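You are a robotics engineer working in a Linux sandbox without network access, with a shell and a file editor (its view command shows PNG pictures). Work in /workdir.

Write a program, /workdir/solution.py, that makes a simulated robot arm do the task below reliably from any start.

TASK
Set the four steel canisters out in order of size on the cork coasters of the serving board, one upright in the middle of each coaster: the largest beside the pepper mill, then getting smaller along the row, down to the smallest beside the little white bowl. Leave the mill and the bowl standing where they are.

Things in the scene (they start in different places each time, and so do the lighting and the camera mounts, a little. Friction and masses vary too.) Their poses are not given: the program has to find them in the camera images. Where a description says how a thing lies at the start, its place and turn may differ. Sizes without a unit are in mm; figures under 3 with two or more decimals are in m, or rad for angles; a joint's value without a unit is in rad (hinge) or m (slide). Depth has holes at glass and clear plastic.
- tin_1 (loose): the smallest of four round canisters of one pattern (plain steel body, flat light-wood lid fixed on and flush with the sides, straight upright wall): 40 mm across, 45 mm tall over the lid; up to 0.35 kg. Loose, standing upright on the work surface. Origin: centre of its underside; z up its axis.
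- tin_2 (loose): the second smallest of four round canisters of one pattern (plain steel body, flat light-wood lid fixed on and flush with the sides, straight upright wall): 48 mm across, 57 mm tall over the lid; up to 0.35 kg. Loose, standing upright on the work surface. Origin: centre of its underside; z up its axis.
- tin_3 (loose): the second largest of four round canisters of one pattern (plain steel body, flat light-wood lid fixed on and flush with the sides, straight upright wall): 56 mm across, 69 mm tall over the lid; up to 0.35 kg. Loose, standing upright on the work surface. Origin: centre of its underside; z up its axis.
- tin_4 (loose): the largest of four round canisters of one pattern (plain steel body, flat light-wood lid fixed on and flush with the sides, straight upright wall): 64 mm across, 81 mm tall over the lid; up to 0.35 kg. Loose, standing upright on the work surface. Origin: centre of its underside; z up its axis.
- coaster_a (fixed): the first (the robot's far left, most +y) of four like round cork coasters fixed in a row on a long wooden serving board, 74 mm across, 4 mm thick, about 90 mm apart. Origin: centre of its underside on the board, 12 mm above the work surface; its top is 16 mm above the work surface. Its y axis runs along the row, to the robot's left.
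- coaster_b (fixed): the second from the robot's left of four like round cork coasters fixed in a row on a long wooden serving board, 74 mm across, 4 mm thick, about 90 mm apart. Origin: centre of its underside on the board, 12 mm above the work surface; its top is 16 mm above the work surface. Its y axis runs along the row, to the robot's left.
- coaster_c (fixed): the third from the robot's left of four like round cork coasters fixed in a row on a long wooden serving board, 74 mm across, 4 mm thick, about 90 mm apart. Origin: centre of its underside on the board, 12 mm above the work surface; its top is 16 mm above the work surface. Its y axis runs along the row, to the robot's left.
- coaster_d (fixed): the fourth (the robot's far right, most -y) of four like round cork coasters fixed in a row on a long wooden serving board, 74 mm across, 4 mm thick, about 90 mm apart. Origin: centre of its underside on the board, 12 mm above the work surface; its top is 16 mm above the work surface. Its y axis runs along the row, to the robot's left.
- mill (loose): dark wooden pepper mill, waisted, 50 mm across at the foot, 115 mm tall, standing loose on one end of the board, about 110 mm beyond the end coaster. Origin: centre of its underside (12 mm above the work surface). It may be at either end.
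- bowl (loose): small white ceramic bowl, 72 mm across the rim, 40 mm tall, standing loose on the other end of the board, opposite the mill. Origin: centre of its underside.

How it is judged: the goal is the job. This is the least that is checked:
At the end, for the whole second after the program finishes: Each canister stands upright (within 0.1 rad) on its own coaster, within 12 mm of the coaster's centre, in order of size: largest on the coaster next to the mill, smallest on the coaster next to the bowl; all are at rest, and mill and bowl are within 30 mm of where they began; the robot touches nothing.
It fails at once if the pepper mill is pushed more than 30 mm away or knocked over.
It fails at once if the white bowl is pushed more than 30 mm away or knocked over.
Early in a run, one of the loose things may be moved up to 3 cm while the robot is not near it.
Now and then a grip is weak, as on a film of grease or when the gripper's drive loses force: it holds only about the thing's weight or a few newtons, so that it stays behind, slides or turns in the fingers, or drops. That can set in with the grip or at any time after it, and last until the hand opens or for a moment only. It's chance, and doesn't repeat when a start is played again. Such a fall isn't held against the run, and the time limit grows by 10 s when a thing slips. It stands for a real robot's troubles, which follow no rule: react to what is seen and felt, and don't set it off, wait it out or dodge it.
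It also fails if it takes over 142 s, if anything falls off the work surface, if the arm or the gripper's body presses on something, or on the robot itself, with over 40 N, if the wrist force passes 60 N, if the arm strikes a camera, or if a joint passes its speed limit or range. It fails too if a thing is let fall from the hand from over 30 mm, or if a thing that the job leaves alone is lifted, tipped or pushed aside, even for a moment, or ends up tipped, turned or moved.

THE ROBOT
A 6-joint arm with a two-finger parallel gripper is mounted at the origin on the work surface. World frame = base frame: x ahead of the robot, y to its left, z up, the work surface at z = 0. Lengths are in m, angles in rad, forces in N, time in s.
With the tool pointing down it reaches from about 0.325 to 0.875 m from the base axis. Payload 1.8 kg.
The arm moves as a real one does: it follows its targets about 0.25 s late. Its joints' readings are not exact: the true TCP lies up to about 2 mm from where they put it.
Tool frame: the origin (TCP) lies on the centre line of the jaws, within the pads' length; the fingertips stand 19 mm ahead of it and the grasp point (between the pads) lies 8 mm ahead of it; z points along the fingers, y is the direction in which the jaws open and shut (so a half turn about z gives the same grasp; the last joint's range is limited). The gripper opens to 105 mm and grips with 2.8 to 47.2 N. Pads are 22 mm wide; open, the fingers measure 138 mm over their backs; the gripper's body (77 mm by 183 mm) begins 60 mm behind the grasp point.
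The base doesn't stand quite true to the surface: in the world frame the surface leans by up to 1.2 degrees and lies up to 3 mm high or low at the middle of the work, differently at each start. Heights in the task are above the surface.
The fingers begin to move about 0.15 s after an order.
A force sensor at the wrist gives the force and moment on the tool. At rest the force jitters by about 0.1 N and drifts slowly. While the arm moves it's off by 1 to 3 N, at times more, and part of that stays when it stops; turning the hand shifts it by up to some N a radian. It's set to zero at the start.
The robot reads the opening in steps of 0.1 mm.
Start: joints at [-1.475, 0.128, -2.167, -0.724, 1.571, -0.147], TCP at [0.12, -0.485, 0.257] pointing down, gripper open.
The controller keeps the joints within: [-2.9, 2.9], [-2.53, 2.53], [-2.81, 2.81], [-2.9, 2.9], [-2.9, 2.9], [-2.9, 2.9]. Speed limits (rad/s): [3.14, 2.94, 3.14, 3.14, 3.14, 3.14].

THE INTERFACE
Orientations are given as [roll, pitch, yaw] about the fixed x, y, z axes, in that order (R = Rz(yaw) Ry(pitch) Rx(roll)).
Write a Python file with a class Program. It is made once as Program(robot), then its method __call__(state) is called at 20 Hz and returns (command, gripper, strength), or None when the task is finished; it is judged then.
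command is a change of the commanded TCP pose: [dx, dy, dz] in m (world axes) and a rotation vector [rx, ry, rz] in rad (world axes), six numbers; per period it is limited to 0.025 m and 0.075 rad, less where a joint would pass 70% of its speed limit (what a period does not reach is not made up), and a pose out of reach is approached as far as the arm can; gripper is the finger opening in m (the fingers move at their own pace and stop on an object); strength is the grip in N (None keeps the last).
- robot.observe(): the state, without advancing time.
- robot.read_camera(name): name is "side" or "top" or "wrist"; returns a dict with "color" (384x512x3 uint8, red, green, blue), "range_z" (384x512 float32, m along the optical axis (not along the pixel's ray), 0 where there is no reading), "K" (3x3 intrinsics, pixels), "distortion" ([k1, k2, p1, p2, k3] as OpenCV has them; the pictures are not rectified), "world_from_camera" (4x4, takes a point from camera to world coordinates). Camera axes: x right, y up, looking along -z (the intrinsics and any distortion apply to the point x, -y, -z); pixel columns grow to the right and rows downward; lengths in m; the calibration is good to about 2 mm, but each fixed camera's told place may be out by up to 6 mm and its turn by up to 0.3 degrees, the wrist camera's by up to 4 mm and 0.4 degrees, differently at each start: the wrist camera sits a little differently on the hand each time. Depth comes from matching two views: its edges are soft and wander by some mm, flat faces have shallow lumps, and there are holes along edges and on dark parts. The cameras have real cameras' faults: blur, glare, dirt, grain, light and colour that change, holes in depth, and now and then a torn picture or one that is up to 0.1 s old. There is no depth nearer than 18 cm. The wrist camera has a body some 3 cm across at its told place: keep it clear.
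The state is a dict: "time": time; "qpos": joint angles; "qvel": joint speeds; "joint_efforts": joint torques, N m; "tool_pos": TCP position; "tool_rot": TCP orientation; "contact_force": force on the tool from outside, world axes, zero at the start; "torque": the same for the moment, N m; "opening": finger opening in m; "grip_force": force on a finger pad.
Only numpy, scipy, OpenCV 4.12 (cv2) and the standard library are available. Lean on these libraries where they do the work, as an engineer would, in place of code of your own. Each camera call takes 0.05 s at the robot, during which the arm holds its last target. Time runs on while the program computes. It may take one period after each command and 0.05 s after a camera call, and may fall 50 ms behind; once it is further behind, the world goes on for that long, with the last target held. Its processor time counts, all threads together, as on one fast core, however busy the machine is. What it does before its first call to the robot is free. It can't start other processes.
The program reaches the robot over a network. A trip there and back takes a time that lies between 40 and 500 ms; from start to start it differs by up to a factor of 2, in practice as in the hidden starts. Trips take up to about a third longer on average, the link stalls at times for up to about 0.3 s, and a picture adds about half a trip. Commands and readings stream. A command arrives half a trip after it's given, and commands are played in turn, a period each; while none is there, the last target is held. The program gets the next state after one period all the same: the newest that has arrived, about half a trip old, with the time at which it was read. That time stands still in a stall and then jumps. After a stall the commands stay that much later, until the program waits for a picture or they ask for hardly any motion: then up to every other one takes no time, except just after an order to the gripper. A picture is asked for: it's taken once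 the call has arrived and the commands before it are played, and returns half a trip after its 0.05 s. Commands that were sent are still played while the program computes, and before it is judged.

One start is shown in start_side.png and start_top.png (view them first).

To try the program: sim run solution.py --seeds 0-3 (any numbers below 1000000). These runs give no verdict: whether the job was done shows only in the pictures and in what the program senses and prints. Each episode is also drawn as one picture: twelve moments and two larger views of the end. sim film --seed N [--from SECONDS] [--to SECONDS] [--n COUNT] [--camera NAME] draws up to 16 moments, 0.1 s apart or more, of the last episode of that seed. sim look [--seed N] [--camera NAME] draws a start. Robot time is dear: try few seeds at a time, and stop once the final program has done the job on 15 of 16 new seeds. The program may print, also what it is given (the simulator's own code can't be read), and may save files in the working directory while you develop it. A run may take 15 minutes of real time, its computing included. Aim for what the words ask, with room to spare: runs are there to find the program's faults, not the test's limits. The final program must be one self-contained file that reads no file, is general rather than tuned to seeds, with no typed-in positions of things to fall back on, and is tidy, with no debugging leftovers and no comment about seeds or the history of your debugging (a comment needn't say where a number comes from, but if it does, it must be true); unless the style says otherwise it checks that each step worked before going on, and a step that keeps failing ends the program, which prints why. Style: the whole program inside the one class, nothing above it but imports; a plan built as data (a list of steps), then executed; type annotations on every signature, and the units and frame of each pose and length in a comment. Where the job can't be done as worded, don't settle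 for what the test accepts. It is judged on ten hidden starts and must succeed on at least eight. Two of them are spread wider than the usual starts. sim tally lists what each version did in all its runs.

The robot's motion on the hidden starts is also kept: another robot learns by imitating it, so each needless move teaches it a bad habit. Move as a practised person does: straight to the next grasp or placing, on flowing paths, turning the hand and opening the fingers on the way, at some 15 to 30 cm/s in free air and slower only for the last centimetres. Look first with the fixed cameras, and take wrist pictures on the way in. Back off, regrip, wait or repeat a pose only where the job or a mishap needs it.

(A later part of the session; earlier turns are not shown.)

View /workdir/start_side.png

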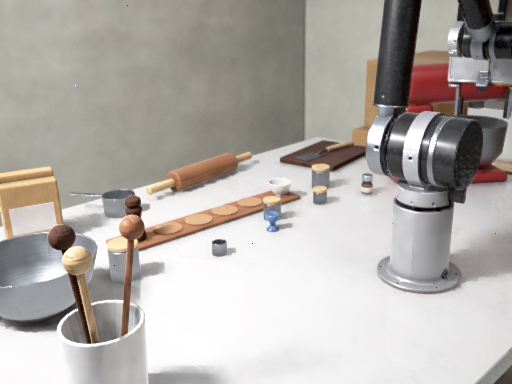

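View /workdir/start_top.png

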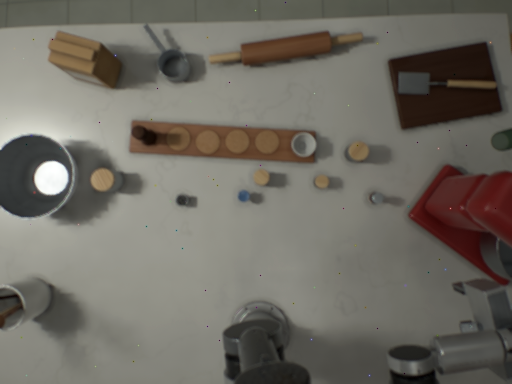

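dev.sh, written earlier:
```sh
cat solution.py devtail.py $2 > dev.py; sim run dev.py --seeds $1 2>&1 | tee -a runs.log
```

```bash
cd /workdir && cat solution.py | sed -n 1,520p
```

```bash
cd /workdir && sed -n 521,1010p solution.py; cat drop.py; cat dev.sh; sim tally | tail -30
```

```text
from collections import Counter, deque
from dataclasses import dataclass
from typing import Any, Generator, Optional

import cv2
import numpy as np
from scipy import ndimage
from scipy.optimize import least_squares
from scipy.spatial import ConvexHull
from scipy.spatial.transform import Rotation


class Program:
    """Sets four canisters out on their coasters, from the largest by the mill to the smallest.

    Units: lengths in m, angles in rad, forces in N, times in s.
    Frames: "xy" and "z" are in the world frame; a "height" is measured up from the work surface.
    A "pose" is [x, y, z, yaw, lean] of the TCP in the world frame: the tool points at the
    surface, is turned by yaw about the surface's normal, and leans about its own jaw axis.
    A "chart" is a grid of heights over world xy, NaN where nothing was seen.
    """

    Steps = Generator[tuple, None, Any]  # yields one (command, gripper, strength) a period

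    # The things, m.
    TIN_SIZES = ((0.064, 0.081), (0.056, 0.069), (0.048, 0.057), (0.040, 0.045))  # across, tall
    COASTER_RADIUS = 0.037
    COASTER_PITCH = 0.090
    COASTER_TOP = 0.016  # height
    BOARD_TOP = 0.012  # height

    # The hand, m in the tool frame.
    TIP_AHEAD = 0.019
    GRASP_AHEAD = 0.008
    BODY_BEHIND = 0.052
    BODY_HALF = (0.0385, 0.0915)
    FINGER_HALF_WIDTH = 0.013
    FINGER_THICKNESS = 0.0165
    CAMERA_BOX = (0.035, 0.092, 0.003, 0.044)  # x from, to, y from, to
    CAMERA_BEHIND = 0.114
    WRIST_BEHIND = 0.197  # to the axis of the link that carries the hand
    WRIST_RADIUS = 0.05
    MAX_OPENING = 0.105
    JAW_ROOM = 0.028  # opening beyond a canister's width on the way in
    RELEASE_ROOM = 0.020  # the same on the way out
    SQUEEZE = 0.016  # how far short of a canister's width the fingers are sent
    EMPTY_GRIP = 0.3  # N: less than this on a pad means nothing is held
    GRIP = 12.0  # N: light enough that a canister meeting its coaster early gives way

    # Motion.
    PERIOD = 0.05  # s
    SPEED = 0.28  # m/s in free air
    ACCELERATION = 0.7  # m/s^2
    POSE_SCALE = np.array([1.0, 1.0, 1.0, 0.26, 0.35])  # m of path per m, or per rad, of a pose
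    MIN_REACH = 0.36  # m from the base axis to the wrist, kept by paths
    WRIST_RANGE = 2.5  # rad of the last joint, either way, that plans may use
    SIDE_ROOM = 0.028  # m kept beside things in passing
    TOP_ROOM = 0.028  # m kept above things in passing
    STAND_LEAN = 0.87  # rad: lean of the hand as it stands a fallen canister up
    TOUCH = 4.0  # N that count as contact

    # The charts: world xy of the first cell and the cell size, m; the number of cells.
    CHART_ORIGIN = np.array([-0.10, -0.85])
    CELL = 0.004
    CHART_SHAPE = (275, 425)
    TALL = 0.16  # m: height above which a thing is either the robot or part of the kitchen

    CENTRED = 0.007  # m from a coaster's middle, beyond which a canister is set down again
    CLEAR_LID = 0.2  # strength of match from which a lid seen close up is believed
    MAX_FAILURES = 5  # of the steps for one canister

    class Mishap(Exception):
        """A step found that it had not worked; its arguments: why, and optionally which canister."""

    class HemmedIn(Mishap):
        """The fingers do not fit round a canister; taking the others away first may help."""

    @dataclass(eq=False)
    class Tin:
        """A canister and its coaster."""

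        name: str
        radius: float  # m
        tall: float  # m
        xy: Optional[np.ndarray] = None  # m, world: its centre
        floor: float = 0.0  # m: height of what it stands or lies on
        heading: Optional[float] = None  # rad about world z: where the lid points, if it lies
        coaster: Optional[np.ndarray] = None  # m, world xy
        coaster_match: float = 0.0  # how well the wrist camera has seen the coaster
        placed: bool = False
        confirmed: bool = False  # seen to stand on its coaster
        ahead: float = 0.0  # m along tool x from the TCP to its axis, while it is held
        hang: float = 0.0  # m from the TCP down to its underside, while it is held

    @dataclass
    class View:
        """One picture, with its pixels placed in the world."""

        frame: dict
        points: np.ndarray  # m, world, per pixel; NaN without depth
        plane: np.ndarray  # the surface as this picture has it: z = plane . [x, y, 1], m, world
        height: np.ndarray  # m above that plane, per pixel
        noise: float  # m: how far its points may lie off a true face

    def __init__(self, robot: Any) -> None:
        self.robot = robot
        self.tins = [self.Tin(f"{across * 1000:.0f} mm canister", across / 2, tall)
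                     for across, tall in self.TIN_SIZES]
        self.rays: dict[str, np.ndarray] = {}  # per camera: each pixel's point at 1 m, camera frame
        self.plane = np.zeros(3)  # the surface: z = plane . [x, y, 1], m, world
        self.top_chart = np.zeros(self.CHART_SHAPE, np.float32)  # from the top camera
        self.near_chart = np.zeros(self.CHART_SHAPE, np.float32)  # from the wrist, round the last grasp
        self.bare_chart = np.zeros(self.CHART_SHAPE, np.float32)  # the scene less the canisters
        self.top_camera = np.zeros(3)  # m, world
        self.top_errors: list[np.ndarray] = []  # m, world xy: wrist camera's places less the top's
        self.top_shift = np.zeros(2)  # m, world xy: correction of the top camera's told place
        self.surveyed = False
        self.row_yaw = 0.0  # rad: the yaw at which the jaws open across the row of coasters
        self.jaw_centre: Optional[float] = None  # m, tool y: where the wrist camera sees a held thing
        self.state: dict = {}
        self.pose = np.zeros(5)  # as commanded
        self.rotation = Rotation.identity()  # as commanded, world from tool
        self.tilt = np.zeros(3)  # rad, world rotation vector: from the z axis to the normal in use
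        self.opening = self.MAX_OPENING  # m, as commanded
        self.held: Optional[Program.Tin] = None
        self.commands = self.execute(self.make_plan())

    def __call__(self, state: dict) -> Optional[tuple]:
        if not self.state:
            self.pose = np.r_[state["tool_pos"], state["tool_rot"][2], 0.0]
            self.rotation = Rotation.from_euler("xyz", state["tool_rot"])
        self.state = state
        return next(self.commands, None)

    # ------------------------------------------------------------------ the plan

    def make_plan(self) -> list[tuple]:
        """The job as a list of (step, canister)."""
        plan = [("survey", None)]
        for tin in self.tins:
            plan += [("pick", tin), ("place", tin)]
        return plan + [("inspect", None)]

    def execute(self, plan: list[tuple]) -> Steps:
        """Runs the steps in turn; a step may return further steps, which are run next."""
        queue = deque(plan)
        failures: Counter = Counter()
        while queue:
            step, tin = queue.popleft()
            try:
                further = yield from getattr(self, step)(tin)
                queue.extendleft(reversed(further or []))
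            except self.Mishap as mishap:
                why, culprit = (*mishap.args, tin)[:2]
                subject = culprit.name if culprit else "scene"
                print(f"{self.state['time']:.1f} s: {step}, {subject}: {why}")
                failures[subject] += 1
                if failures[subject] >= self.MAX_FAILURES:
                    print(f"Giving up on the {subject} after {self.MAX_FAILURES} failures.")
                    return
                if tin is None:
                    queue.appendleft((step, None))
                if culprit:
                    queue = deque(entry for entry in queue if entry[1] is not culprit)
                    queue.insert(-1 if isinstance(mishap, self.HemmedIn) else 0, ("search", culprit))
        print(f"{self.state['time']:.1f} s: all four canisters stand on their coasters.")

    # ------------------------------------------------------------------ the steps

    def survey(self, _: None) -> Steps:
        """Finds the surface, the coasters and the canisters with the top camera."""
        view = self.look("top")
        self.plane, self.top_camera = view.plane, view.frame["world_from_camera"][:3, 3]
        chart, warmth = self.make_chart(view, view.height), self.make_chart(view, self.warmth(view))
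        self.top_chart = self.bare_chart = np.nan_to_num(chart)
        for tin, xy in zip(self.tins, self.find_coasters(view, chart)):
            tin.coaster = xy
            tin.xy = self.find_upright(tin, chart, warmth)
            if tin.xy is None:
                raise self.Mishap(f"the {tin.name} is not to be seen")
            self.bare_chart = self.without(self.bare_chart, tin)
        row = self.tins[-1].coaster - self.tins[0].coaster
        self.row_yaw = self.pose[3] + self.wrapped(np.arctan2(row[1], row[0]) - self.pose[3], np.pi)
        self.surveyed = True
        yield from ()  # the arm stays where it is

    def pick(self, tin: Tin) -> Steps:
        """Goes to a standing canister, corrects the aim from the wrist, and grips it."""
        lid = tin.floor + tin.tall  # height
        grasp = lid - min(0.4 * tin.tall, 0.026) + self.GRASP_AHEAD  # height of the TCP
        opening = 2 * tin.radius + self.JAW_ROOM
        hand = self.hand_outline(opening)
        others = self.top_chart_without(tin)
        around = others if tin.floor > 0.005 else self.heightened(others)
        yaw = self.choose_yaw(around, tin.xy, grasp, hand)
        yield from self.travel(self.pose_at(tin.xy, lid + 0.050, yaw), 0.030, opening)

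        view = self.look_down()
        xy, match = self.fit_disc(view, tin.xy, lid, tin.radius, 0.045, colour=True, depth=True)
        if match < 0.28:
            raise self.Mishap("it is not where it was seen")
        self.top_chart = others
        self.align_top_camera(xy - tin.xy)
        tin.xy = xy
        for other in self.tins:
            self.refine_coaster(other, view, 0.18)
        self.near_chart = self.without(self.make_chart(view, view.height), tin)
        if self.clearance(self.near_chart, xy, grasp, np.array([yaw]), hand)[0] < 0.006:
            yaw = self.choose_yaw(np.maximum(around, self.near_chart), xy, grasp, hand)
            if self.clearance(self.near_chart, xy, grasp, np.array([yaw]), hand)[0] < 0.001:
                self.draw_tin(self.top_chart, tin)
                raise self.HemmedIn("there is no room for the fingers")

        if (yield from self.descend(self.pose_at(xy, grasp, yaw), lid + 0.036 - grasp, 0.13, 2 * self.TOUCH)):
            raise self.Mishap("the hand met something on the way down")
        yield from self.settle(0.010)
        self.opening = 2 * tin.radius - self.SQUEEZE
        yield self.command(self.pose)
        self.watch_others(tin)
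        yield from self.await_grip(tin)
        tcp = self.state["tool_pos"]
        tin.hang = tcp[2] - self.surface(xy) - tin.floor
        tin.ahead = self.tool_to_world(xy - tcp[:2], yaw)[0]
        if self.jaw_centre is None:
            seen, match = self.lid_close_up(tin, tcp[:2], tin.floor)
            if match > self.CLEAR_LID:
                self.jaw_centre = np.clip(self.tool_to_world(seen - tcp[:2], yaw)[1], -0.006, 0.006)

    def place(self, tin: Tin) -> Steps:
        """Carries the held canister to its coaster, sets it down, lets go and checks it."""
        seat = self.COASTER_TOP + tin.hang  # height of the TCP
        opening = 2 * tin.radius + self.RELEASE_ROOM
        yaw = self.choose_yaw(self.obstacles(), tin.coaster, seat, self.hand_outline(opening))
        offset = self.tool_to_world(np.array([tin.ahead, self.jaw_centre or 0.0]), yaw)  # m, world xy
        # With no neighbours yet, coming down a little to one side shows more of an unseen coaster.
        peek = 0.0 if tin.coaster_match or any(other.placed for other in self.tins) else 0.010  # m, tool x
        hover = self.pose_at(tin.coaster - offset - self.tool_to_world(np.array([peek, 0.0]), yaw), seat + 0.028, yaw)
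        yield from self.travel(hover, 0.022, lift=0.050)

        for _ in range(3):
            self.refine_coaster(tin, self.look_down(), 0.06)
            if tin.coaster_match > 0.09:
                break
        slid = yield from self.set_down(self.pose_at(tin.coaster - offset, seat, yaw))
        if self.state["grip_force"] < self.EMPTY_GRIP:
            raise self.Mishap("it is no longer between the fingers")

        self.held, self.opening = None, opening
        yield self.command(self.pose)
        tin.xy, tin.floor = tin.coaster, self.COASTER_TOP
        seen, match = self.lid_close_up(tin, tin.coaster, tin.floor)
        yield from self.await_release(tin)
        clear = match > self.CLEAR_LID
        if clear and np.linalg.norm(seen - tin.coaster) > self.CENTRED:
            raise self.Mishap("it is not in the middle of its coaster")
        self.mark_placed(tin, clear and not slid)

    def inspect(self, _: None) -> Steps:
        """Lifts the hand clear of the row and checks it; a canister in doubt is looked at from close by."""
        clear = np.maximum(self.pose, self.pose_at(self.pose[:2], 0.14, self.pose[3]))
        for pose in self.timed([self.pose, clear], 0.005, 0.2, 0.0, 0.0):
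            yield self.command(pose)
        yield from self.settle(0.005)
        for camera in ("top", "wrist"):
            view = self.look(camera)
            self.check_row(self.make_chart(view, view.height), self.make_chart(view, self.warmth(view)))
        for tin in self.tins:
            if not tin.confirmed:
                raise self.Mishap("it is not seen to stand on its coaster", tin)

    def search(self, tin: Tin) -> Steps:
        """Looks for a canister that has got away; returns the steps that bring it to its coaster."""
        if self.held:
            tin.xy = np.array(self.state["tool_pos"][:2])
            for _ in range(2):
                yield self.halt_descent(0.015)
        else:
            self.top_chart = self.top_chart_without(tin)
        self.held, tin.placed, tin.confirmed = None, False, False
        if self.state["grip_force"] > self.EMPTY_GRIP:
            self.opening = min(self.state["opening"] + self.RELEASE_ROOM, self.MAX_OPENING)
            yield from self.await_release(tin)
        self.draw(self.near_chart, tin.xy, 0.12, self.COASTER_TOP + tin.tall)  # it may be anywhere here

        view = yield from self.look_over(tin)
        if not view and not self.find_stray(tin, self.look("top")):
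            azimuth = np.arctan2(tin.xy[1], tin.xy[0])
            azimuth -= 0.7 if azimuth > 0 else -0.7
            aside = (self.MIN_REACH + 0.02) * np.array([np.cos(azimuth), np.sin(azimuth)])  # m, world xy
            yield from self.travel(self.pose_at(aside, 0.2, self.row_yaw), 0.0, last=0.0)
            yield from self.settle(0.02)
            if not self.find_stray(tin, self.look("top")):
                raise self.Mishap("it is not to be seen")
        view = view or (yield from self.look_over(tin))
        if not view:
            raise self.Mishap("the wrist camera does not see it at rest")

        self.near_chart = self.without(self.make_chart(view, view.height), tin)
        self.draw_tin(self.top_chart, tin)
        if tin.heading is not None:
            return [("stand_up", tin), ("pick", tin), ("place", tin)]
        if np.linalg.norm(tin.xy - tin.coaster) > self.CENTRED:
            return [("pick", tin), ("place", tin)]
        self.mark_placed(tin, True)
        return []

    def stand_up(self, tin: Tin) -> Steps:
        """Grips a lying canister with the hand leaning to its lid, and stands it on a free spot."""
        print(f"{self.state['time']:.1f} s: the {tin.name} lies on its side; standing it up")
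        opening = 2 * tin.radius + self.RELEASE_ROOM
        hand = self.hand_outline(opening, leaning=True)
        grasp = self.choose_lying_grasp(tin, hand)
        yield from self.travel(grasp + [0, 0, 0.04, 0, 0], 0.02, opening)
        if (yield from self.descend(grasp, 0.03, 0.07, 2 * self.TOUCH)):
            raise self.Mishap("the hand met something on the way down")
        yield from self.settle(0.006)
        self.opening = 2 * tin.radius - self.SQUEEZE
        yield from self.await_grip(tin)
        self.top_chart = self.top_chart_without(tin)

        # Where the TCP is from the rim that will touch first, m: along the axis and across it.
        tcp = self.state["tool_pos"]
        along = tin.tall / 2 + (tcp[:2] - tin.xy) @ [np.cos(tin.heading), np.sin(tin.heading)]
        across = tcp[2] - self.surface(tin.xy) - tin.floor
        # What the hand's turn leaves short of upright (rad), the canister rights itself when let go.
        short = np.pi / 2 - abs(grasp[4]) - self.STAND_LEAN
        lean = -np.sign(grasp[4]) * self.STAND_LEAN
        stand = self.choose_standing_place(tin, along * np.cos(short) + across * np.sin(short), lean, hand)
        yield from self.travel(stand + [0, 0, 0.02, 0, 0], 0.02, lift=0.04, last=0.05)
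        yield from self.set_down(stand)
        self.held, self.opening = None, opening
        tin.xy = stand[:2] - self.tool_to_world(np.array([self.GRASP_AHEAD * np.sin(lean), 0.0]), stand[3])
        tin.floor, tin.heading = 0.0, None
        self.draw_tin(self.top_chart, tin)
        yield from self.await_release(tin)

    def look_over(self, tin: Tin) -> Steps:
        """Brings the wrist camera over a stray canister; returns the view that shows it at rest, if any."""
        azimuth = np.arctan2(tin.xy[1], tin.xy[0])
        yaw = np.clip(self.pose[3], azimuth - self.WRIST_RANGE, azimuth + self.WRIST_RANGE)
        xy = tin.xy - self.tool_to_world(np.array([0.04, 0.0]), yaw)
        xy *= max(1.0, self.MIN_REACH / np.linalg.norm(xy))
        yield from self.travel(self.pose_at(xy, 0.17, yaw), 0.0, 2 * tin.radius + self.JAW_ROOM, last=0.0)
        yield from self.settle(0.008)
        before = np.full(2, np.inf)
        for _ in range(20):
            view = self.look_down()
            if not self.find_stray(tin, view):
                return None
            if tin.heading is None or np.linalg.norm(tin.xy - before) < 0.0015:
                self.refine_coaster(tin, view, 0.15)
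                return view
            before = tin.xy
            for _ in range(3):
                yield self.command(self.pose)
        return None

    def mark_placed(self, tin: Tin, confirmed: bool) -> None:
        """Notes that the canister has been left on its coaster."""
        tin.placed, tin.confirmed, tin.xy, tin.floor = True, confirmed, tin.coaster, self.COASTER_TOP
        self.draw_tin(self.top_chart, tin)
        print(f"{self.state['time']:.1f} s: {tin.name} placed")

    # ------------------------------------------------------------------ the fingers

    def await_grip(self, tin: Tin) -> Steps:
        """Waits until the closing fingers press on something of the canister's width."""
        for _ in range(30):
            if self.state["grip_force"] > self.EMPTY_GRIP and abs(self.state["opening"] - 2 * tin.radius) < 0.003:
                self.held = tin
                return
            yield self.command(self.pose)
        raise self.Mishap(f"the fingers closed to {self.state['opening'] * 1000:.0f} mm")

    def await_release(self, tin: Tin) -> Steps:
        """Waits until the opening fingers have left the canister."""
        for _ in range(30):
            if self.state["grip_force"] < self.EMPTY_GRIP and self.state["opening"] > 2 * tin.radius + 0.002:
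                return
            yield self.command(self.pose)
        raise self.Mishap("the fingers do not open")

    def check_hold(self) -> None:
        """Raises a mishap if the canister that should be in the hand has gone."""
        if self.held and self.state["opening"] < 2 * self.held.radius - 0.006:
            for tin in self.tins:
                if np.linalg.norm(tin.xy - self.state["tool_pos"][:2]) < 0.2:
                    tin.confirmed = False  # the falling one may have struck it
            raise self.Mishap("it slipped out of the fingers")

    # ------------------------------------------------------------------ moving

    def command(self, pose: np.ndarray) -> tuple:
        """The command that takes the arm's target to `pose` in this period."""
        level = np.array([self.plane[1], -self.plane[0], 0.0])
        self.tilt += np.clip(level - self.tilt, -0.001, 0.001)
        rotation = Rotation.from_rotvec(self.tilt) * Rotation.from_euler("xyz", [np.pi, pose[4], pose[3]])
        change = np.r_[pose[:3] - self.pose[:3], (rotation * self.rotation.inv()).as_rotvec()]
        self.pose, self.rotation = pose.copy(), rotation
        return change, self.opening, self.GRIP

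    def timed(self, corners: list, rounding: float, speed: float, first: float, last: float) -> np.ndarray:
        """One pose a period along a line through the poses `corners`, rounded over `rounding` (m).

        The speed starts at `first`, stays under `speed` and ends at `last` (m/s).
        """
        corners = np.array(corners) * self.POSE_SCALE
        along = np.r_[0, np.cumsum(np.linalg.norm(np.diff(corners, axis=0), axis=1) + 1e-6)]
        stations, spacing = np.linspace(0, along[-1], int(along[-1] / 0.001) + 3, retstep=True)
        line = np.column_stack([np.interp(stations, along, column) for column in corners.T])
        sigma = min(rounding / spacing, len(line) / 4)
        pad = len(line) - 1
        line = np.pad(line, ((pad, pad), (0, 0)), "reflect", reflect_type="odd")
        line = ndimage.gaussian_filter1d(line, sigma, axis=0)[pad:-pad]
        lengths = np.linalg.norm(np.diff(line, axis=0), axis=1) + 1e-9
        along = np.r_[0, np.cumsum(lengths)]
        speeds = np.minimum.reduce([np.full(len(along), speed),
                                    np.sqrt(first ** 2 + 2 * self.ACCELERATION * along),
                                    np.sqrt(last ** 2 + 1.2 * self.ACCELERATION * (along[-1] - along))])
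        times = np.r_[0, np.cumsum(2 * lengths / (speeds[1:] + speeds[:-1]))]
        ticks = np.linspace(0, times[-1], int(np.ceil(times[-1] / self.PERIOD)) + 1)[1:]
        return np.column_stack([np.interp(ticks, times, column) for column in line.T]) / self.POSE_SCALE

    def travel(self, goal: np.ndarray, drop: float, opening: Optional[float] = None,
               lift: float = 0.0, last: float = 0.10) -> Steps:
        """Moves at least `lift` up, across, and at least `drop` down (m) to the pose `goal`.

        The fingers go to `opening` (m) once the hand is on its way; it arrives at `last` (m/s).
        """
        start = self.pose.copy()
        leaning = bool(start[4] or goal[4])
        widest = 2 * self.held.radius if self.held else max(self.opening, opening or 0.0)
        corners = self.route(goal, lift, drop, self.hand_outline(widest, self.held, leaning))
        poses = self.timed(corners, 0.020, self.SPEED * (0.8 if leaning else 1.0), 0.0, last)
        for count, pose in enumerate(poses):
            if opening and (np.linalg.norm(pose[:2] - start[:2]) > 0.04 or count > len(poses) - 10):
                self.opening = opening
            yield self.command(pose)
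            self.check_hold()

    def descend(self, goal: np.ndarray, lined_up: float, speed: float, force: float) -> Steps:
        """Lines up over the pose `goal` while still `lined_up` (m) above it, and goes straight down.

        Returns whether a rise of `force` (N) in the upward force stopped it.
        """
        above = goal + [0, 0, lined_up, 0, 0]
        if np.linalg.norm((goal - self.pose)[[0, 1, 3]] * self.POSE_SCALE[[0, 1, 3]]) > 0.015:
            above[2] = max(above[2], self.pose[2] - 0.005)
        rest = self.state["contact_force"][2]
        for pose in self.timed([self.pose, above, goal], 0.005, speed, 0.06, 0.015):
            yield self.command(pose)
            self.check_hold()
            if self.state["contact_force"][2] - rest > force:
                for _ in range(2):
                    yield self.halt_descent()
                return True
        return False

    def set_down(self, goal: np.ndarray) -> Steps:
        """Lowers the held canister until it is at the pose `goal` or is felt to stand.

        Returns whether it stood early, having slid or turned in the fingers.
        """
        rest = self.state["contact_force"][2]
        early = yield from self.descend(goal - [0, 0, 0.001, 0, 0], 0.012, 0.07, 1.5 * self.TOUCH)
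        felt = 0
        for _ in range(100):
            self.check_hold()
            above = self.state["tool_pos"][2] - goal[2]  # m
            felt = felt + 1 if self.state["contact_force"][2] - rest > self.TOUCH else 0
            # A touch well above the goal is believed only if it lasts.
            if above < 0.0015 or felt > (0 if above < 0.008 else 3):
                if felt:
                    yield self.halt_descent()
                return above > 0.003
            creep = not felt and self.state["tool_pos"][2] - self.pose[2] < (0.008 if early else 0.004)
            yield self.command(self.pose - [0, 0, 0.0007 * creep, 0, 0])
        raise self.Mishap("it does not come down")

    def halt_descent(self, back: float = 0.0) -> tuple:
        """The command that brings a target below the arm up towards `back` (m) above where the arm is."""
        pose = self.pose.copy()
        pose[2] += np.clip(self.state["tool_pos"][2] + back - pose[2], 0.0, 0.018)
        return self.command(pose)

    def settle(self, within: float) -> Steps:
        """Waits until the arm is `within` (m) of its target; makes up once for motion a limit cut off."""
        for count in range(60):
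            if np.linalg.norm(self.state["tool_pos"] - self.pose[:3]) < within:
                return
            if count == 25 and np.linalg.norm(self.state["contact_force"]) < 2 * self.TOUCH:
                goal, self.pose = self.pose, np.r_[self.state["tool_pos"], self.pose[3:]]
                self.rotation = Rotation.from_euler("xyz", self.state["tool_rot"])
                for pose in self.timed([self.pose, goal], 0.005, 0.05, 0.0, 0.0):
                    yield self.command(pose)
            yield self.command(self.pose)
        raise self.Mishap("the arm does not reach its target")

    # ------------------------------------------------------------------ planning

    def surface(self, xy: np.ndarray) -> np.ndarray:
        """World z (m) of the work surface at world `xy` (m)."""
        return xy @ self.plane[:2] + self.plane[2]

    def pose_at(self, xy: np.ndarray, height: float, yaw: float, lean: float = 0.0) -> np.ndarray:
        """The pose with the TCP at world `xy` and at `height` (m)."""
        return np.r_[xy, self.surface(xy) + height, yaw, lean]

    @staticmethod
    def tool_to_world(xy: np.ndarray, yaw: Any) -> np.ndarray:
        """Offsets `xy` (m) of the downward tool frame as world offsets; it is its own inverse."""
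        cos, sin = np.cos(yaw), np.sin(yaw)
        return np.stack([xy[..., 0] * cos + xy[..., 1] * sin, xy[..., 0] * sin - xy[..., 1] * cos], -1)

    @staticmethod
    def wrapped(angle: Any, period: float = 2 * np.pi) -> Any:
        """The `angle` (rad) brought to within half a `period` of zero."""
        return (angle + period / 2) % period - period / 2

    def hand_outline(self, opening: float, tin: Optional[Tin] = None, leaning: bool = False) -> list[np.ndarray]:
```

```text
        """Points on the underside of each part of the hand at `opening` (m), and of a held canister.

        Each point is tool x, tool y and how far it is behind the TCP, m. A hand that is `leaning`
        can touch with its upper parts too.
        """
        def patch(x0: float, x1: float, y0: float, y1: float, behind: float) -> np.ndarray:
            x, y = np.meshgrid(np.linspace(x0, x1, int((x1 - x0) / 0.02) + 2),
                               np.linspace(y0, y1, int((y1 - y0) / 0.02) + 2))
            return np.column_stack([x.ravel(), y.ravel(), np.full(x.size, behind)])

        finger = patch(-self.FINGER_HALF_WIDTH, self.FINGER_HALF_WIDTH,
                       opening / 2, opening / 2 + self.FINGER_THICKNESS, -self.TIP_AHEAD)
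        x, y = self.BODY_HALF
        fingers, body = np.vstack([finger, finger * [1, -1, 1]]), patch(-x, x, -y, y, self.BODY_BEHIND)
        camera = patch(*self.CAMERA_BOX, self.CAMERA_BEHIND)
        parts = [fingers, body, camera]
        if leaning:
            r = self.WRIST_RADIUS
            parts += [fingers + [0, 0, 0.025], fingers + [0, 0, 0.05], body + [0, 0, 0.04], body + [0, 0, 0.08],
                      camera + [0, 0, 0.04]] + [patch(-r, r, -r, r, self.WRIST_BEHIND + z) for z in (-0.03, r)]
        if tin:
            angles = np.linspace(0, 2 * np.pi, 12, endpoint=False)
            circle = np.column_stack([np.cos(angles), np.sin(angles), np.zeros(12)])
            if leaning:
                rim = circle[:, [0, 2, 1]] * (np.hypot(tin.radius, tin.tall / 2) + self.GRASP_AHEAD)
                parts += [rim + [0, side * tin.radius, 0] for side in (-1, 1)]
            else:
                parts.append(circle * tin.radius - [0, 0, tin.hang])
        return parts

    def lowest_tcp(self, chart: np.ndarray, room: float, xy: np.ndarray, turn: np.ndarray,
                   hand: list[np.ndarray]) -> np.ndarray:
        """The least height (m) of the TCP at world `xy`, with `turn` = [yaw, lean], above the chart.

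        Things are taken to be `room` (m) wider than they are.
        """
        reach = round(room / self.CELL)
        padded = cv2.dilate(chart, cv2.getStructuringElement(cv2.MORPH_ELLIPSE, (2 * reach + 1,) * 2))
        x, y, behind = np.vstack(hand).T
        cos, sin = np.cos(turn[..., 1:]), np.sin(turn[..., 1:])
        level = np.stack(np.broadcast_arrays(x * cos + behind * sin, y), axis=-1)
        points = xy[..., None, :] + self.tool_to_world(level, turn[..., :1])
        return (self.sample(padded, points) + x * sin - behind * cos).max(axis=-1)

    def clearance(self, chart: np.ndarray, xy: np.ndarray, height: float, yaws: np.ndarray,
                  hand: list[np.ndarray]) -> np.ndarray:
        """For each yaw, the least sideways gap (m) to the chart with the TCP at world `xy`, `height`."""
        gaps = []
        for part in hand:
            free = ~(chart > height + part[0, 2] - 0.006)
            distance = cv2.distanceTransform(free.astype(np.uint8), cv2.DIST_L2, 5) * self.CELL
            points = xy + self.tool_to_world(part[:, :2], yaws[:, None])
            gaps.append(self.sample(distance, points).min(axis=1) - self.CELL / 2)
        return np.min(gaps, axis=0)

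    def choose_yaw(self, chart: np.ndarray, xy: np.ndarray, height: float, hand: list[np.ndarray]) -> float:
        """The yaw that leaves the hand room at world `xy`, `height` (m) with the least turning."""
        yaws = self.pose[3] + np.radians(np.arange(-180, 181, 5))
        yaws = yaws[np.abs(np.arctan2(xy[1], xy[0]) - yaws) < self.WRIST_RANGE]
        gaps = self.clearance(chart, xy, height, yaws, hand)
        cramped = 8 * np.maximum(0, 1 - gaps / 0.028) ** 2 + 20 * np.maximum(0, 1 - gaps / 0.008)
        cost = cramped + np.abs(yaws - self.pose[3]) + 0.6 * (yaws - self.row_yaw) ** 2
        return float(yaws[np.argmin(cost)])

    def choose_lying_grasp(self, tin: Tin, hand: list[np.ndarray]) -> np.ndarray:
        """The pose that grips a lying canister across its body, leaning as far to the lid as is free."""
        azimuth = np.arctan2(tin.xy[1], tin.xy[0])
        # Leaning towards the base brings the arm's wrist low, so is kept smaller.
        most = np.pi / 2 - self.STAND_LEAN - 0.28 * max(0.0, -np.cos(tin.heading - azimuth))
        side, lean, share = (grid.ravel() for grid in np.meshgrid(
            [1, -1], np.linspace(most, 0.3, 5), np.arange(-0.12, 0.31, 0.06)))
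        yaw = azimuth + self.wrapped(tin.heading + (side < 0) * np.pi - azimuth)
        xy = tin.xy + np.outer(share * tin.tall + self.GRASP_AHEAD * np.sin(lean),
                               [np.cos(tin.heading), np.sin(tin.heading)])
        turn = np.column_stack([yaw, side * lean])
        on_axis = tin.floor + tin.radius + self.GRASP_AHEAD * np.cos(lean)  # height of the TCP
        others = np.maximum(self.top_chart_without(tin), self.near_chart)
        raised = np.maximum(0.0, self.lowest_tcp(others, 0.004, xy, turn, hand) + 0.004 - on_axis)
        free = (raised < 0.010) & (np.abs(yaw - azimuth) < self.WRIST_RANGE - 0.3)
        if not free.any():
            raise self.HemmedIn("it lies where the fingers cannot get round it")
        cost = 0.2 * np.abs(yaw - self.pose[3]) + 50 * raised - 5 * lean + 2 * np.abs(share - 0.12)
        best = np.argmin(np.where(free, cost, np.inf))
        return self.pose_at(xy[best], on_axis[best] + raised[best], *turn[best])

    def choose_standing_place(self, tin: Tin, height: float, lean: float, hand: list[np.ndarray]) -> np.ndarray:
        """The nearest pose at `height` (m) and `lean` over bare surface, with the hand to the side."""
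        radius, azimuth, side = (grid.ravel() for grid in np.meshgrid(
            np.arange(0.38, 0.61, 0.03), np.arange(-0.8, 0.81, 0.08), [-1.5, -1.1, -0.7, 0.7, 1.1, 1.5]))
        outward = np.column_stack([np.cos(azimuth), np.sin(azimuth)])
        xy = radius[:, None] * outward
        yaw = azimuth + self.wrapped(side + (0 if lean > 0 else np.pi))
        turn = np.column_stack([yaw, np.full(len(yaw), lean)])
        chart = self.obstacles()
        taken = (ndimage.median_filter(chart, 3) > 0.009) | (chart > 0.016)
        things = np.where(taken, chart + 0.01, np.float32(-1))
        free = self.lowest_tcp(things, 0.016, xy, turn, hand) < height
        free &= self.lowest_tcp(things, tin.radius + 0.04, xy, turn, [np.zeros((1, 3))]) < 0
        wrist = xy + self.tool_to_world(np.array([self.WRIST_BEHIND * np.sin(lean), 0.0]), yaw)
        for share in np.arange(0.4, 1.0, 0.1):  # along the link, from the base's side to the hand
            free &= (self.lowest_tcp(things, self.WRIST_RADIUS, share * wrist, turn, [np.zeros((1, 3))])
                     < height + self.WRIST_BEHIND * np.cos(lean) - self.WRIST_RADIUS)
        free &= np.abs(yaw - azimuth) < self.WRIST_RANGE - 0.3
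        if not free.any():
            raise self.Mishap("there is no free place to stand it on")
        cost = np.linalg.norm(xy - tin.xy, axis=1) + 0.08 * np.abs(yaw - self.pose[3])
        best = np.argmin(np.where(free, cost, np.inf))
        return self.pose_at(xy[best], height, yaw[best], lean)

    def route(self, goal: np.ndarray, lift: float, drop: float, hand: list[np.ndarray]) -> list:
        """Corner poses of a short, low, clear way to the pose `goal`; `lift`, `drop` (m) as in travel."""
        start = self.pose
        u = np.linspace(0, 1, 33)
        chord = goal[:2] - start[:2]
        bows = np.array([0, -0.1, 0.1, -0.2, 0.2, -0.35, 0.35])  # sideways, as shares of the chord
        early, late = (grid.reshape(-1, 1) for grid in np.meshgrid(bows, bows))
        aside = 3 * u * (1 - u) * (early * (1 - u) + late * u)
        xy = start[:2] + u[:, None] * chord + aside[..., None] * [-chord[1], chord[0]]
        turn = start[3:] + u[:, None] * (goal[3:] - start[3:])
        wrist = xy + self.tool_to_world(np.outer(self.WRIST_BEHIND * np.sin(turn[:, 1]), [1, 0]), turn[:, 0])
        reach = np.linalg.norm(wrist, axis=-1, keepdims=True)
        xy += wrist * np.maximum(0, min(self.MIN_REACH, reach[0, [0, -1]].min()) / reach - 1)

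        lowest = self.lowest_tcp(self.obstacles(), self.SIDE_ROOM, xy, turn, hand) + self.TOP_ROOM + self.surface(xy)
        lowest[:, 0] = np.maximum(lowest[:, 0], start[2] + lift)
        lowest[:, -1] = np.maximum(lowest[:, -1], goal[2] + drop)

        routes = []
        for track, floor in zip(xy, lowest):
            hull = ConvexHull(np.column_stack([np.r_[u, 0, 1], np.r_[floor, -1, -1]]))
            ridge = np.sort(hull.vertices[hull.vertices < len(u)])
            z = np.interp(u, u[ridge], floor[ridge])
            corners = np.vstack([start, np.column_stack([track, z, turn]), goal])
            length = np.linalg.norm(np.diff(corners[:, :3], axis=0), axis=1).sum()
            routes.append((length + z.mean(), corners))
        return list(routes[int(np.argmin([cost for cost, _ in routes]))][1])

    # ------------------------------------------------------------------ charts

    def cells(self, xy: np.ndarray) -> np.ndarray:
        """World `xy` (m) as fractional (row, column) of a chart."""
        return (xy - self.CHART_ORIGIN) / self.CELL

    def sample(self, chart: np.ndarray, xy: np.ndarray) -> np.ndarray:
        """The chart's values at world `xy` (m)."""
        return ndimage.map_coordinates(chart, np.moveaxis(self.cells(xy), -1, 0), order=1, mode="nearest")

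    def draw(self, chart: np.ndarray, xy: np.ndarray, radius: float, height: float) -> None:
        """Sets a disc of `radius` about world `xy` to `height` (m)."""
        centre = np.round(self.cells(xy)[::-1] * 16).astype(int)
        cv2.circle(chart, tuple(centre.tolist()), round(radius / self.CELL * 16), float(height), -1, shift=4)

    def draw_tin(self, chart: np.ndarray, tin: Tin, margin: float = 0.0, height: Optional[float] = None) -> None:
        """Sets the canister's footprint, wider by `margin`, to its own height or to `height` (m)."""
        if tin.heading is None:
            self.draw(chart, tin.xy, tin.radius + margin, tin.floor + tin.tall if height is None else height)
            return
        corners = np.array([[1, 1], [1, -1], [-1, -1], [-1, 1]]) * [tin.tall / 2 + margin, tin.radius + margin]
        corners = self.cells(tin.xy + self.tool_to_world(corners, tin.heading))[:, ::-1]
        cv2.fillConvexPoly(chart, np.round(corners * 16).astype(np.int32),
                           float(tin.floor + 2 * tin.radius if height is None else height), shift=4)

    def without(self, chart: np.ndarray, tin: Tin) -> np.ndarray:
        """A copy of the chart less the canister and its blurred rim."""
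        chart = np.nan_to_num(chart)
        cleared = chart.copy()
        self.draw_tin(cleared, tin, 0.011 if tin.heading is None else 0.005, tin.floor)
        return np.minimum(chart, cleared)

    def top_chart_without(self, tin: Tin) -> np.ndarray:
        """The top chart less the canister, and less the smear of depth on its side away from the camera."""
        chart = self.without(self.top_chart, tin)
        if tin.heading is None:
            cleared = chart.copy()
            behind = (tin.xy - self.top_camera[:2]) * tin.tall / (self.top_camera[2] - tin.tall)  # m, world xy
            self.draw(cleared, tin.xy + behind, tin.radius + 0.006, tin.floor)
            chart = np.minimum(chart, cleared)
        return chart

    @staticmethod
    def heightened(chart: np.ndarray) -> np.ndarray:
        """The chart with low things raised, since from the top a thin wall reads about half its height."""
        return np.where(chart > 0.011, np.maximum(chart, np.minimum(1.9 * chart, 0.034)), chart)

    def obstacles(self) -> np.ndarray:
        """All that either camera has seen standing, as one chart."""
        return np.maximum(self.top_chart, self.near_chart)

    def make_chart(self, view: View, values: np.ndarray) -> np.ndarray:
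        """For each cell the greatest of the per-pixel `values` that fall in it."""
        seen = np.isfinite(values) & np.isfinite(view.height)
        rows, columns = np.round(self.cells(view.points[seen, :2])).astype(int).T
        inside = (rows >= 0) & (rows < self.CHART_SHAPE[0]) & (columns >= 0) & (columns < self.CHART_SHAPE[1])
        chart = np.full(self.CHART_SHAPE, -np.inf, np.float32)
        np.maximum.at(chart.ravel(), (rows * self.CHART_SHAPE[1] + columns)[inside],
                      values[seen][inside].astype(np.float32))
        return np.where(np.isfinite(chart), chart, np.float32(np.nan))

    def hide_robot(self, view: View) -> None:
        """Blanks the heights of the arm and the hand in a top picture."""
        tcp = np.asarray(self.state["tool_pos"], np.float32)
        x, y = view.points[..., 0], view.points[..., 1]
        share = np.clip((x * tcp[0] + y * tcp[1]) / (tcp[:2] @ tcp[:2]), 0, 1)
        from_arm = np.hypot(x - share * tcp[0], y - share * tcp[1])
        width = 0.25 if self.surveyed else 0.12  # m; kept narrow while tall things are being charted
        robot = ((from_arm < width) & (view.height > self.TALL) | (from_arm < 0.25) & (view.height > 0.40)
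                 | (np.hypot(x - tcp[0], y - tcp[1]) < 0.12) & (view.points[..., 2] > tcp[2] - 0.03)
                 | (np.hypot(x, y) < 0.2))
        view.height[cv2.dilate(robot.astype(np.uint8), np.ones((9, 9), np.uint8)) > 0] = np.nan

    def watch_others(self, tin: Tin) -> None:
        """Looks from the top whether anything but this canister has been moved."""
        view = self.look("top")
        chart, warmth = self.make_chart(view, view.height), self.make_chart(view, self.warmth(view))
        self.top_chart = np.where(np.isnan(chart) | (self.top_chart > self.TALL), self.top_chart, chart)
        for other in self.tins:
            if other is not tin and not other.placed:
                xy = self.find_upright(other, chart, warmth)
                if xy is not None and np.linalg.norm(xy - other.xy) < 0.06:
                    other.xy = xy
        self.check_row(chart, warmth)

    def check_row(self, chart: np.ndarray, warmth: np.ndarray) -> None:
        """Confirms or doubts each placed canister that the charts of one picture show."""
        for tin in self.tins:
            lid = tin.coaster + np.mgrid[-1:1:9j, -1:1:9j].reshape(2, -1).T * 0.7 * tin.radius  # m, world xy
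            rows, columns = np.round(self.cells(lid)).astype(int).T
            if tin.placed and np.isfinite(chart[rows, columns]).mean() > 0.85:
                xy = self.find_upright(tin, chart, warmth)
                tin.confirmed = xy is not None and np.linalg.norm(xy - tin.coaster) < self.CENTRED + 0.002

    def align_top_camera(self, error: np.ndarray) -> None:
        """Takes in that the wrist camera saw a thing `error` (m, world xy) from where the top one did."""
        if np.linalg.norm(error + self.top_shift) > 0.016:
            return
        self.top_errors.append(error + self.top_shift)
        change = np.median(self.top_errors, axis=0) - self.top_shift
< truncated lines 238-303 >
...2) / kernel.sum())

        distance = np.hypot(*np.mgrid[-13:14, -13:14]) * self.CELL
        disc = distance < tin.radius - 0.002
        ring = (distance > tin.radius + 0.004) & (distance < tin.radius + 0.012)
        level = np.abs(chart - tin.floor - tin.tall) < 0.006
        score = (share(level * np.where(warmth > 0.08, 1.0, 0.6), disc)
                 - 2 * share(chart > tin.floor + tin.tall - 0.012, ring))
        score = cv2.GaussianBlur(score, (0, 0), 0.8)
        if score.max() < 0.45:
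            return None
        return self.CHART_ORIGIN + self.summit(score) * self.CELL

    def find_coasters(self, view: View, chart: np.ndarray) -> list[np.ndarray]:
        """World xy (m) of the four coasters, from the mill's end of the board to the bowl's."""
        heights = ndimage.median_filter(np.nan_to_num(chart), 3)
        raised = heights > self.BOARD_TOP - 0.005
        broad = ndimage.maximum_filter(ndimage.minimum_filter(raised, 35), 47)  # too wide to be the board
        flat = ndimage.binary_opening(raised & ~broad & (heights < self.COASTER_TOP + 0.006), np.ones((3, 3)))
        flat = flat.astype(np.uint8)
        boards = []
        for contour in cv2.findContours(flat, cv2.RETR_EXTERNAL, cv2.CHAIN_APPROX_SIMPLE)[0]:
            box = self.CHART_ORIGIN + cv2.boxPoints(cv2.minAreaRect(contour))[:, ::-1] * self.CELL
            sides = np.diff(box[:3], axis=0)
            lengths = np.linalg.norm(sides, axis=1)
            if lengths.max() > 4 * self.COASTER_PITCH and 0.06 < lengths.min() < 0.15:
                boards.append((cv2.contourArea(contour), box.mean(axis=0), sides[lengths.argmax()] / lengths.max()))
        if not boards:
            raise self.Mishap("the serving board is not to be seen")
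        _, middle, row = boards[int(np.argmax([board[0] for board in boards]))]

        # The mill and the bowl stand about 110 mm beyond the end coasters; the mill is darker and taller.
        brightness = view.frame["color"].mean(axis=2)
        ends = []
        for sign in (1, -1):
            end = middle + sign * row * (1.5 * self.COASTER_PITCH + 0.110)
            offset = view.points[..., :2] - end
            there = (np.abs(offset @ row) < 0.08) & (np.abs(offset @ [-row[1], row[0]]) < 0.04) & (view.height > 0.025)
            if there.sum() < 20:
                ends.append((0.0, 0.0, end))
                continue
            xy = view.points[there, :2].mean(axis=0)
            ends.append((np.percentile(view.height[there], 90), np.median(brightness[there]), xy))
        (height_a, bright_a, xy_a), (height_b, bright_b, xy_b) = ends
        if (bright_a - bright_b) / 100 + (height_b - height_a) / 0.07 < 0:
            row = -row
        middle = middle + row * (((xy_a + xy_b) / 2 - middle) @ row)

        evenly = middle + np.outer(np.arange(4) - 1.5, row * self.COASTER_PITCH)
        for reach in (0.035, 0.016):
            found = [self.fit_disc(view, xy, self.COASTER_TOP, self.COASTER_RADIUS, reach, colour=True, depth=True)[0]
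                     for xy in evenly]
            evenly += row * np.median((found - evenly) @ row)
        return found

    def refine_coaster(self, tin: Tin, view: View, needed: float) -> None:
        """Takes the place of a free coaster from a wrist picture that matches it better than `needed`."""
        if tin.placed:
            return
        xy, match = self.fit_disc(view, tin.coaster, self.COASTER_TOP, self.COASTER_RADIUS,
                                  0.010 if tin.coaster_match else 0.020, colour=False, depth=True)
        if match > max(needed, 0.55 * tin.coaster_match):
            if not tin.coaster_match:
                self.align_top_camera(xy - tin.coaster)
            tin.coaster, tin.coaster_match = xy, match

    def lid_close_up(self, tin: Tin, guess: np.ndarray, floor: float) -> tuple[np.ndarray, float]:
        """World xy (m) of the lid between the fingers, near `guess`, and the strength of its match.

        It is too near for depth; its outline includes the lid's side, so is sought a little lower.
        """
        return self.fit_disc(self.look("wrist"), guess, floor + tin.tall - 0.003, tin.radius, 0.015,
                             colour=True, depth=False)

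    def find_stray(self, tin: Tin, view: View) -> bool:
        """Looks for the canister, in any attitude, in what is new to the scene; notes its pose."""
        known = self.bare_chart.copy()
        for other in self.tins:
            if other is not tin:
                self.draw_tin(known, other)
        new = self.make_chart(view, view.height) > cv2.dilate(known, np.ones((3, 3), np.uint8)) + 0.016
        new = cv2.morphologyEx(new.astype(np.uint8), cv2.MORPH_OPEN, np.ones((2, 2), np.uint8))
        _, labels, stats, middles = cv2.connectedComponentsWithStats(new)
        nearest_first = 1 + np.argsort(np.linalg.norm(middles[1:, ::-1] - self.cells(tin.xy), axis=1))
        large = stats[nearest_first, cv2.CC_STAT_AREA] * self.CELL ** 2 > 0.6 * np.pi * tin.radius ** 2
        for label in nearest_first[large][:3]:
            blob = ndimage.binary_dilation(labels == label).astype(np.float32)
            pixels = view.height > self.COASTER_TOP + 0.006
            pixels[pixels] = self.sample(blob, view.points[pixels, :2]) > 0.5
            points = np.column_stack([view.points[pixels, :2], view.height[pixels]])  # m: world xy, height
            centre, axis, misfit = self.fit_cylinder(tin, points[::len(points) // 300 + 1].astype(float))
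            axis *= np.sign(axis[2])
            standing = axis[2] > 0.8
            floor = centre[2] - (tin.tall / 2 if standing else tin.radius)  # height
            if misfit > view.noise or not -2 * view.noise < floor < self.COASTER_TOP + 0.008:
                continue
            warmth = self.warmth(view)[pixels]
            along = (points - centre) @ axis
            if standing:
                if np.median(warmth[along >= np.median(along)]) < 0.04:
                    raise self.Mishap("it stands on its lid")
                tin.xy, tin.heading = (centre + axis * tin.tall / 2)[:2], None
            else:
                from_axis = points - centre - np.outer(along, axis)
                ridge = np.linalg.norm(from_axis - [0, 0, tin.radius], axis=1) < 0.6 * tin.radius
                if ridge.sum() < 10:
                    continue
                first, last = np.percentile(along[ridge], [1, 99])
                tin.xy = (centre + axis * (first + last) / 2)[:2]
                axis *= np.sign(warmth[ridge & (along > last - 0.006)].mean()
                                - warmth[ridge & (along < first + 0.006)].mean())
                tin.heading = float(np.arctan2(axis[1], axis[0]))
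            tin.floor = max(floor, 0.0)
            return True
        return False

    @staticmethod
    def fit_cylinder(tin: Tin, points: np.ndarray) -> tuple[np.ndarray, np.ndarray, float]:
        """Centre, axis and typical misfit of the canister through `points` (m: world xy, height)."""
        def axis_of(fit: np.ndarray) -> np.ndarray:
            return np.array([np.cos(fit[3]) * np.cos(fit[4]), np.sin(fit[3]) * np.cos(fit[4]), np.sin(fit[4])])

        def off_skin(fit: np.ndarray) -> np.ndarray:
            offsets = points - fit[:3]
            along = offsets @ axis_of(fit)
            across = np.sqrt(np.abs((offsets ** 2).sum(axis=1) - along ** 2))
            return np.maximum(np.abs(along) - tin.tall / 2, across - tin.radius)

        top = np.percentile(points[:, 2], 90)
        middle = points[points[:, 2] > top - 0.012, :2].mean(axis=0)
        starts = [np.r_[middle, top - tin.tall / 2, heading, 1.5] for heading in (0.0, np.pi / 2)]
        starts += [np.r_[middle, top - tin.radius, heading, 0.0] for heading in np.arange(4) * np.pi / 4]
        fits = [least_squares(off_skin, start, loss="cauchy", f_scale=0.002, x_scale=[0.03] * 3 + [1, 1], max_nfev=25)
                for start in starts]
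        best = fits[int(np.argmin([fit.cost for fit in fits]))]
        return best.x[:3], axis_of(best.x), float(np.percentile(np.abs(best.fun), 65))

    def fit_disc(self, view: View, guess: np.ndarray, height: float, radius: float, reach: float,
                 colour: bool, depth: bool) -> tuple[np.ndarray, float]:
        """Finds a level disc of `radius` at `height` within `reach` of world xy `guess` (m).

        The picture is redrawn as seen from straight above, at 1 mm a pixel, and its edges in colour,
        in depth or in both are matched with a ring. Returns world xy (m) and the match's strength.
        """
        pixel = 0.001
        half = round((radius + 0.005) / pixel)
        size = 2 * (half + round(reach / pixel)) + 1
        corner = guess - size // 2 * pixel
        camera = view.frame["world_from_camera"]
        world_from_patch = np.array([[pixel, 0, corner[0]], [0, pixel, corner[1]],
                                     [*view.plane[:2] * pixel, view.plane @ np.r_[corner, 1] + height]])
        world_from_patch[:, 2] -= camera[:3, 3]
        ray_from_patch = np.diag([1, -1, -1]) @ camera[:3, :3].T @ world_from_patch
        maps = cv2.initUndistortRectifyMap(np.array(view.frame["K"]), np.array(view.frame["distortion"]),
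                                           np.linalg.inv(ray_from_patch), np.eye(3), (size, size), cv2.CV_32FC1)
        y, x = np.mgrid[-half:half + 1, -half:half + 1] * pixel
        angle = np.arctan2(y, x)
        ring = np.exp(-0.5 * ((np.hypot(x, y) - radius) / 0.0012) ** 2)
        edges, template = [], []
        if colour:
            red, green, blue = cv2.split(np.log(cv2.remap(view.frame["color"], *maps, cv2.INTER_LINEAR,
                                                          borderMode=cv2.BORDER_REPLICATE) + np.float32(8)))
            shades = cv2.GaussianBlur(np.dstack([3 * (red - blue), 3 * (red - green), 0.75 * green]), (0, 0), 1)
            gy, gx = np.gradient(shades, axis=(0, 1))
            soften = ((gx * gx + gy * gy).sum(axis=2) + 1e-4) ** -0.75
            edges += [(gx * gx - gy * gy).sum(axis=2) * soften, (2 * gx * gy).sum(axis=2) * soften]
            template += [np.cos(2 * angle), np.sin(2 * angle)]
        if depth:
            step = 0.005 if height < 0.02 else 0.012  # m of the drop at the rim that is looked at
            above = cv2.remap(view.height, *maps, cv2.INTER_NEAREST, borderValue=np.nan) - np.float32(height)
            seen = above < 0.007
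            weight = cv2.GaussianBlur(seen.astype(np.float32), (0, 0), 1.8)
            relief = cv2.GaussianBlur(np.where(seen, np.clip(above, -step, 0.002), 0) / (step + 0.002), (0, 0), 1.8)
            gy, gx = np.gradient(relief / np.maximum(weight, 1e-3))
            soften = (weight > 0.3) / np.sqrt(np.hypot(gx, gy) + 0.02)
            edges += [gx * soften, gy * soften]
            template += [-np.cos(angle), -np.sin(angle)]
        match = cv2.matchTemplate(np.dstack(edges).astype(np.float32),
                                  (np.dstack(template) * (ring / ring.sum())[..., None]).astype(np.float32), cv2.TM_CCORR)
        return corner + (self.summit(match)[::-1] + half) * pixel, float(match.max())

    @staticmethod
    def summit(score: np.ndarray) -> np.ndarray:
        """Fractional (row, column) of the highest peak of a score image."""
        labels, _ = ndimage.label(score >= score.max() - 0.1 * abs(score.max()))
        peak = labels == labels.flat[np.argmax(score)]
        return np.array(ndimage.center_of_mass(np.where(peak, score - score[peak].min() + 1e-6, 0)))


Dev = Program
class Program(Dev):
    """Test rig: lets two canisters go in mid-carry, tilted or not, to exercise the recovery."""
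    def __init__(s, robot):
        super().__init__(robot); s.done=set(); s.rng=np.random.default_rng()
    def place(s, tin):
        k=[t is tin for t in s.tins].index(True)
        if k in s.done or k not in DROPS: return (yield from super().place(tin))
        s.done.add(k); mode=DROPS[k]
        if mode=='lie':
            hand=s.hand_outline(2*tin.radius+0.02,leaning=True)
            lean=-1.0; h=tin.hang*np.cos(1.0)+tin.radius*np.sin(1.0)+0.008
            sv=s.pose.copy(); s.pose[3]+=s.rng.uniform(-2,2)
            g=s.choose_standing_place(tin,h+0.0,lean,hand); s.pose=sv
            yield from s.travel(g,0.03,lift=0.05,last=0.0); yield from s.settle(0.005)
            s.opening=2*tin.radius+0.02
            for _ in range(25): yield s.command(s.pose)
            s.opening=2*tin.radius+0.02
            raise s.Mishap('TEST laid down')
        g=super().place(tin); n=0
        for c in g:
            n+=1
            if n>=mode: s.opening=2*tin.radius+0.004
            if n>=mode+4: s.opening=2*tin.radius-0.016
            yield c
    def stand_up(s, tin):
        k=[t is tin for t in s.tins].index(True)
        if k in TURN and ('t',k) not in s.done:
            s.done.add(('t',k)); az=np.arctan2(tin.xy[1],tin.xy[0])
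            d=s.wrapped(az+TURN[k]-tin.heading); yaw=az+s.wrapped(tin.heading+d/2-az,np.pi)-d/2
            g=s.pose_at(tin.xy,tin.radius+0.012,yaw)
            yield from s.travel(g,0.04,2*tin.radius+0.02,last=0.0); yield from s.settle(0.005)
            s.opening=2*tin.radius-0.016; yield from s.await_grip(tin)
            up=np.array([0,0,0.06,0,0]); g2=g+[0,0,0,d,0]
            for p in s.timed([g,g+up,g2+up,g2],0.01,0.2,0,0): yield s.command(p)
            yield from s.settle(0.003); s.opening=2*tin.radius+0.02
            for _ in range(12): yield s.command(s.pose)
            raise s.Mishap('TEST turned')
        return (yield from super().stand_up(tin))
cat solution.py devtail.py $2 > dev.py; sim run dev.py --seeds $1 2>&1 | tee -a runs.log
version 1, probe0.py: 6 runs, on seeds 0-5; peak wrist force 0 N, highest fall 0 mm, largest shift of a thing to be left alone 0 mm
version 2, probe1.py: 3 runs, on seeds 2,4-5; peak wrist force 1 N, highest fall 0 mm, largest shift of a thing to be left alone 0 mm
version 3, dev.py: 2 runs, on seeds 0-1; peak wrist force 13 N, highest fall 0 mm, largest shift of a thing to be left alone 0 mm
version 4, dev.py: 6 runs, on seeds 2-7; peak wrist force 38 N, highest fall 0 mm, largest shift of a thing to be left alone 0 mm
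version 5, dev.py: 2 runs, on seeds 8-9; peak wrist force 8 N, highest fall 5 mm, largest shift of a thing to be left alone 0 mm
version 6, dev.py: 2 runs, on seeds 9-10; peak wrist force 11 N, highest fall 2 mm, largest shift of a thing to be left alone 0 mm
version 7, dev.py: 2 runs, on seeds 11-12; peak wrist force 12 N, highest fall 42 mm, largest shift of a thing to be left alone 32 mm
version 8, dev.py: 4 runs, on seeds 11-14; peak wrist force 28 N, highest fall 120 mm, largest shift of a thing to be left alone 35 mm
version 9, dev.py: 6 runs, on seeds 20-25; peak wrist force 8 N, highest fall 0 mm, largest shift of a thing to be left alone 0 mm
version 10, solution.py as it stands: 8 runs, on seeds 100-107; peak wrist force 8 N, highest fall 0 mm, largest shift of a thing to be left alone 0 mm
```

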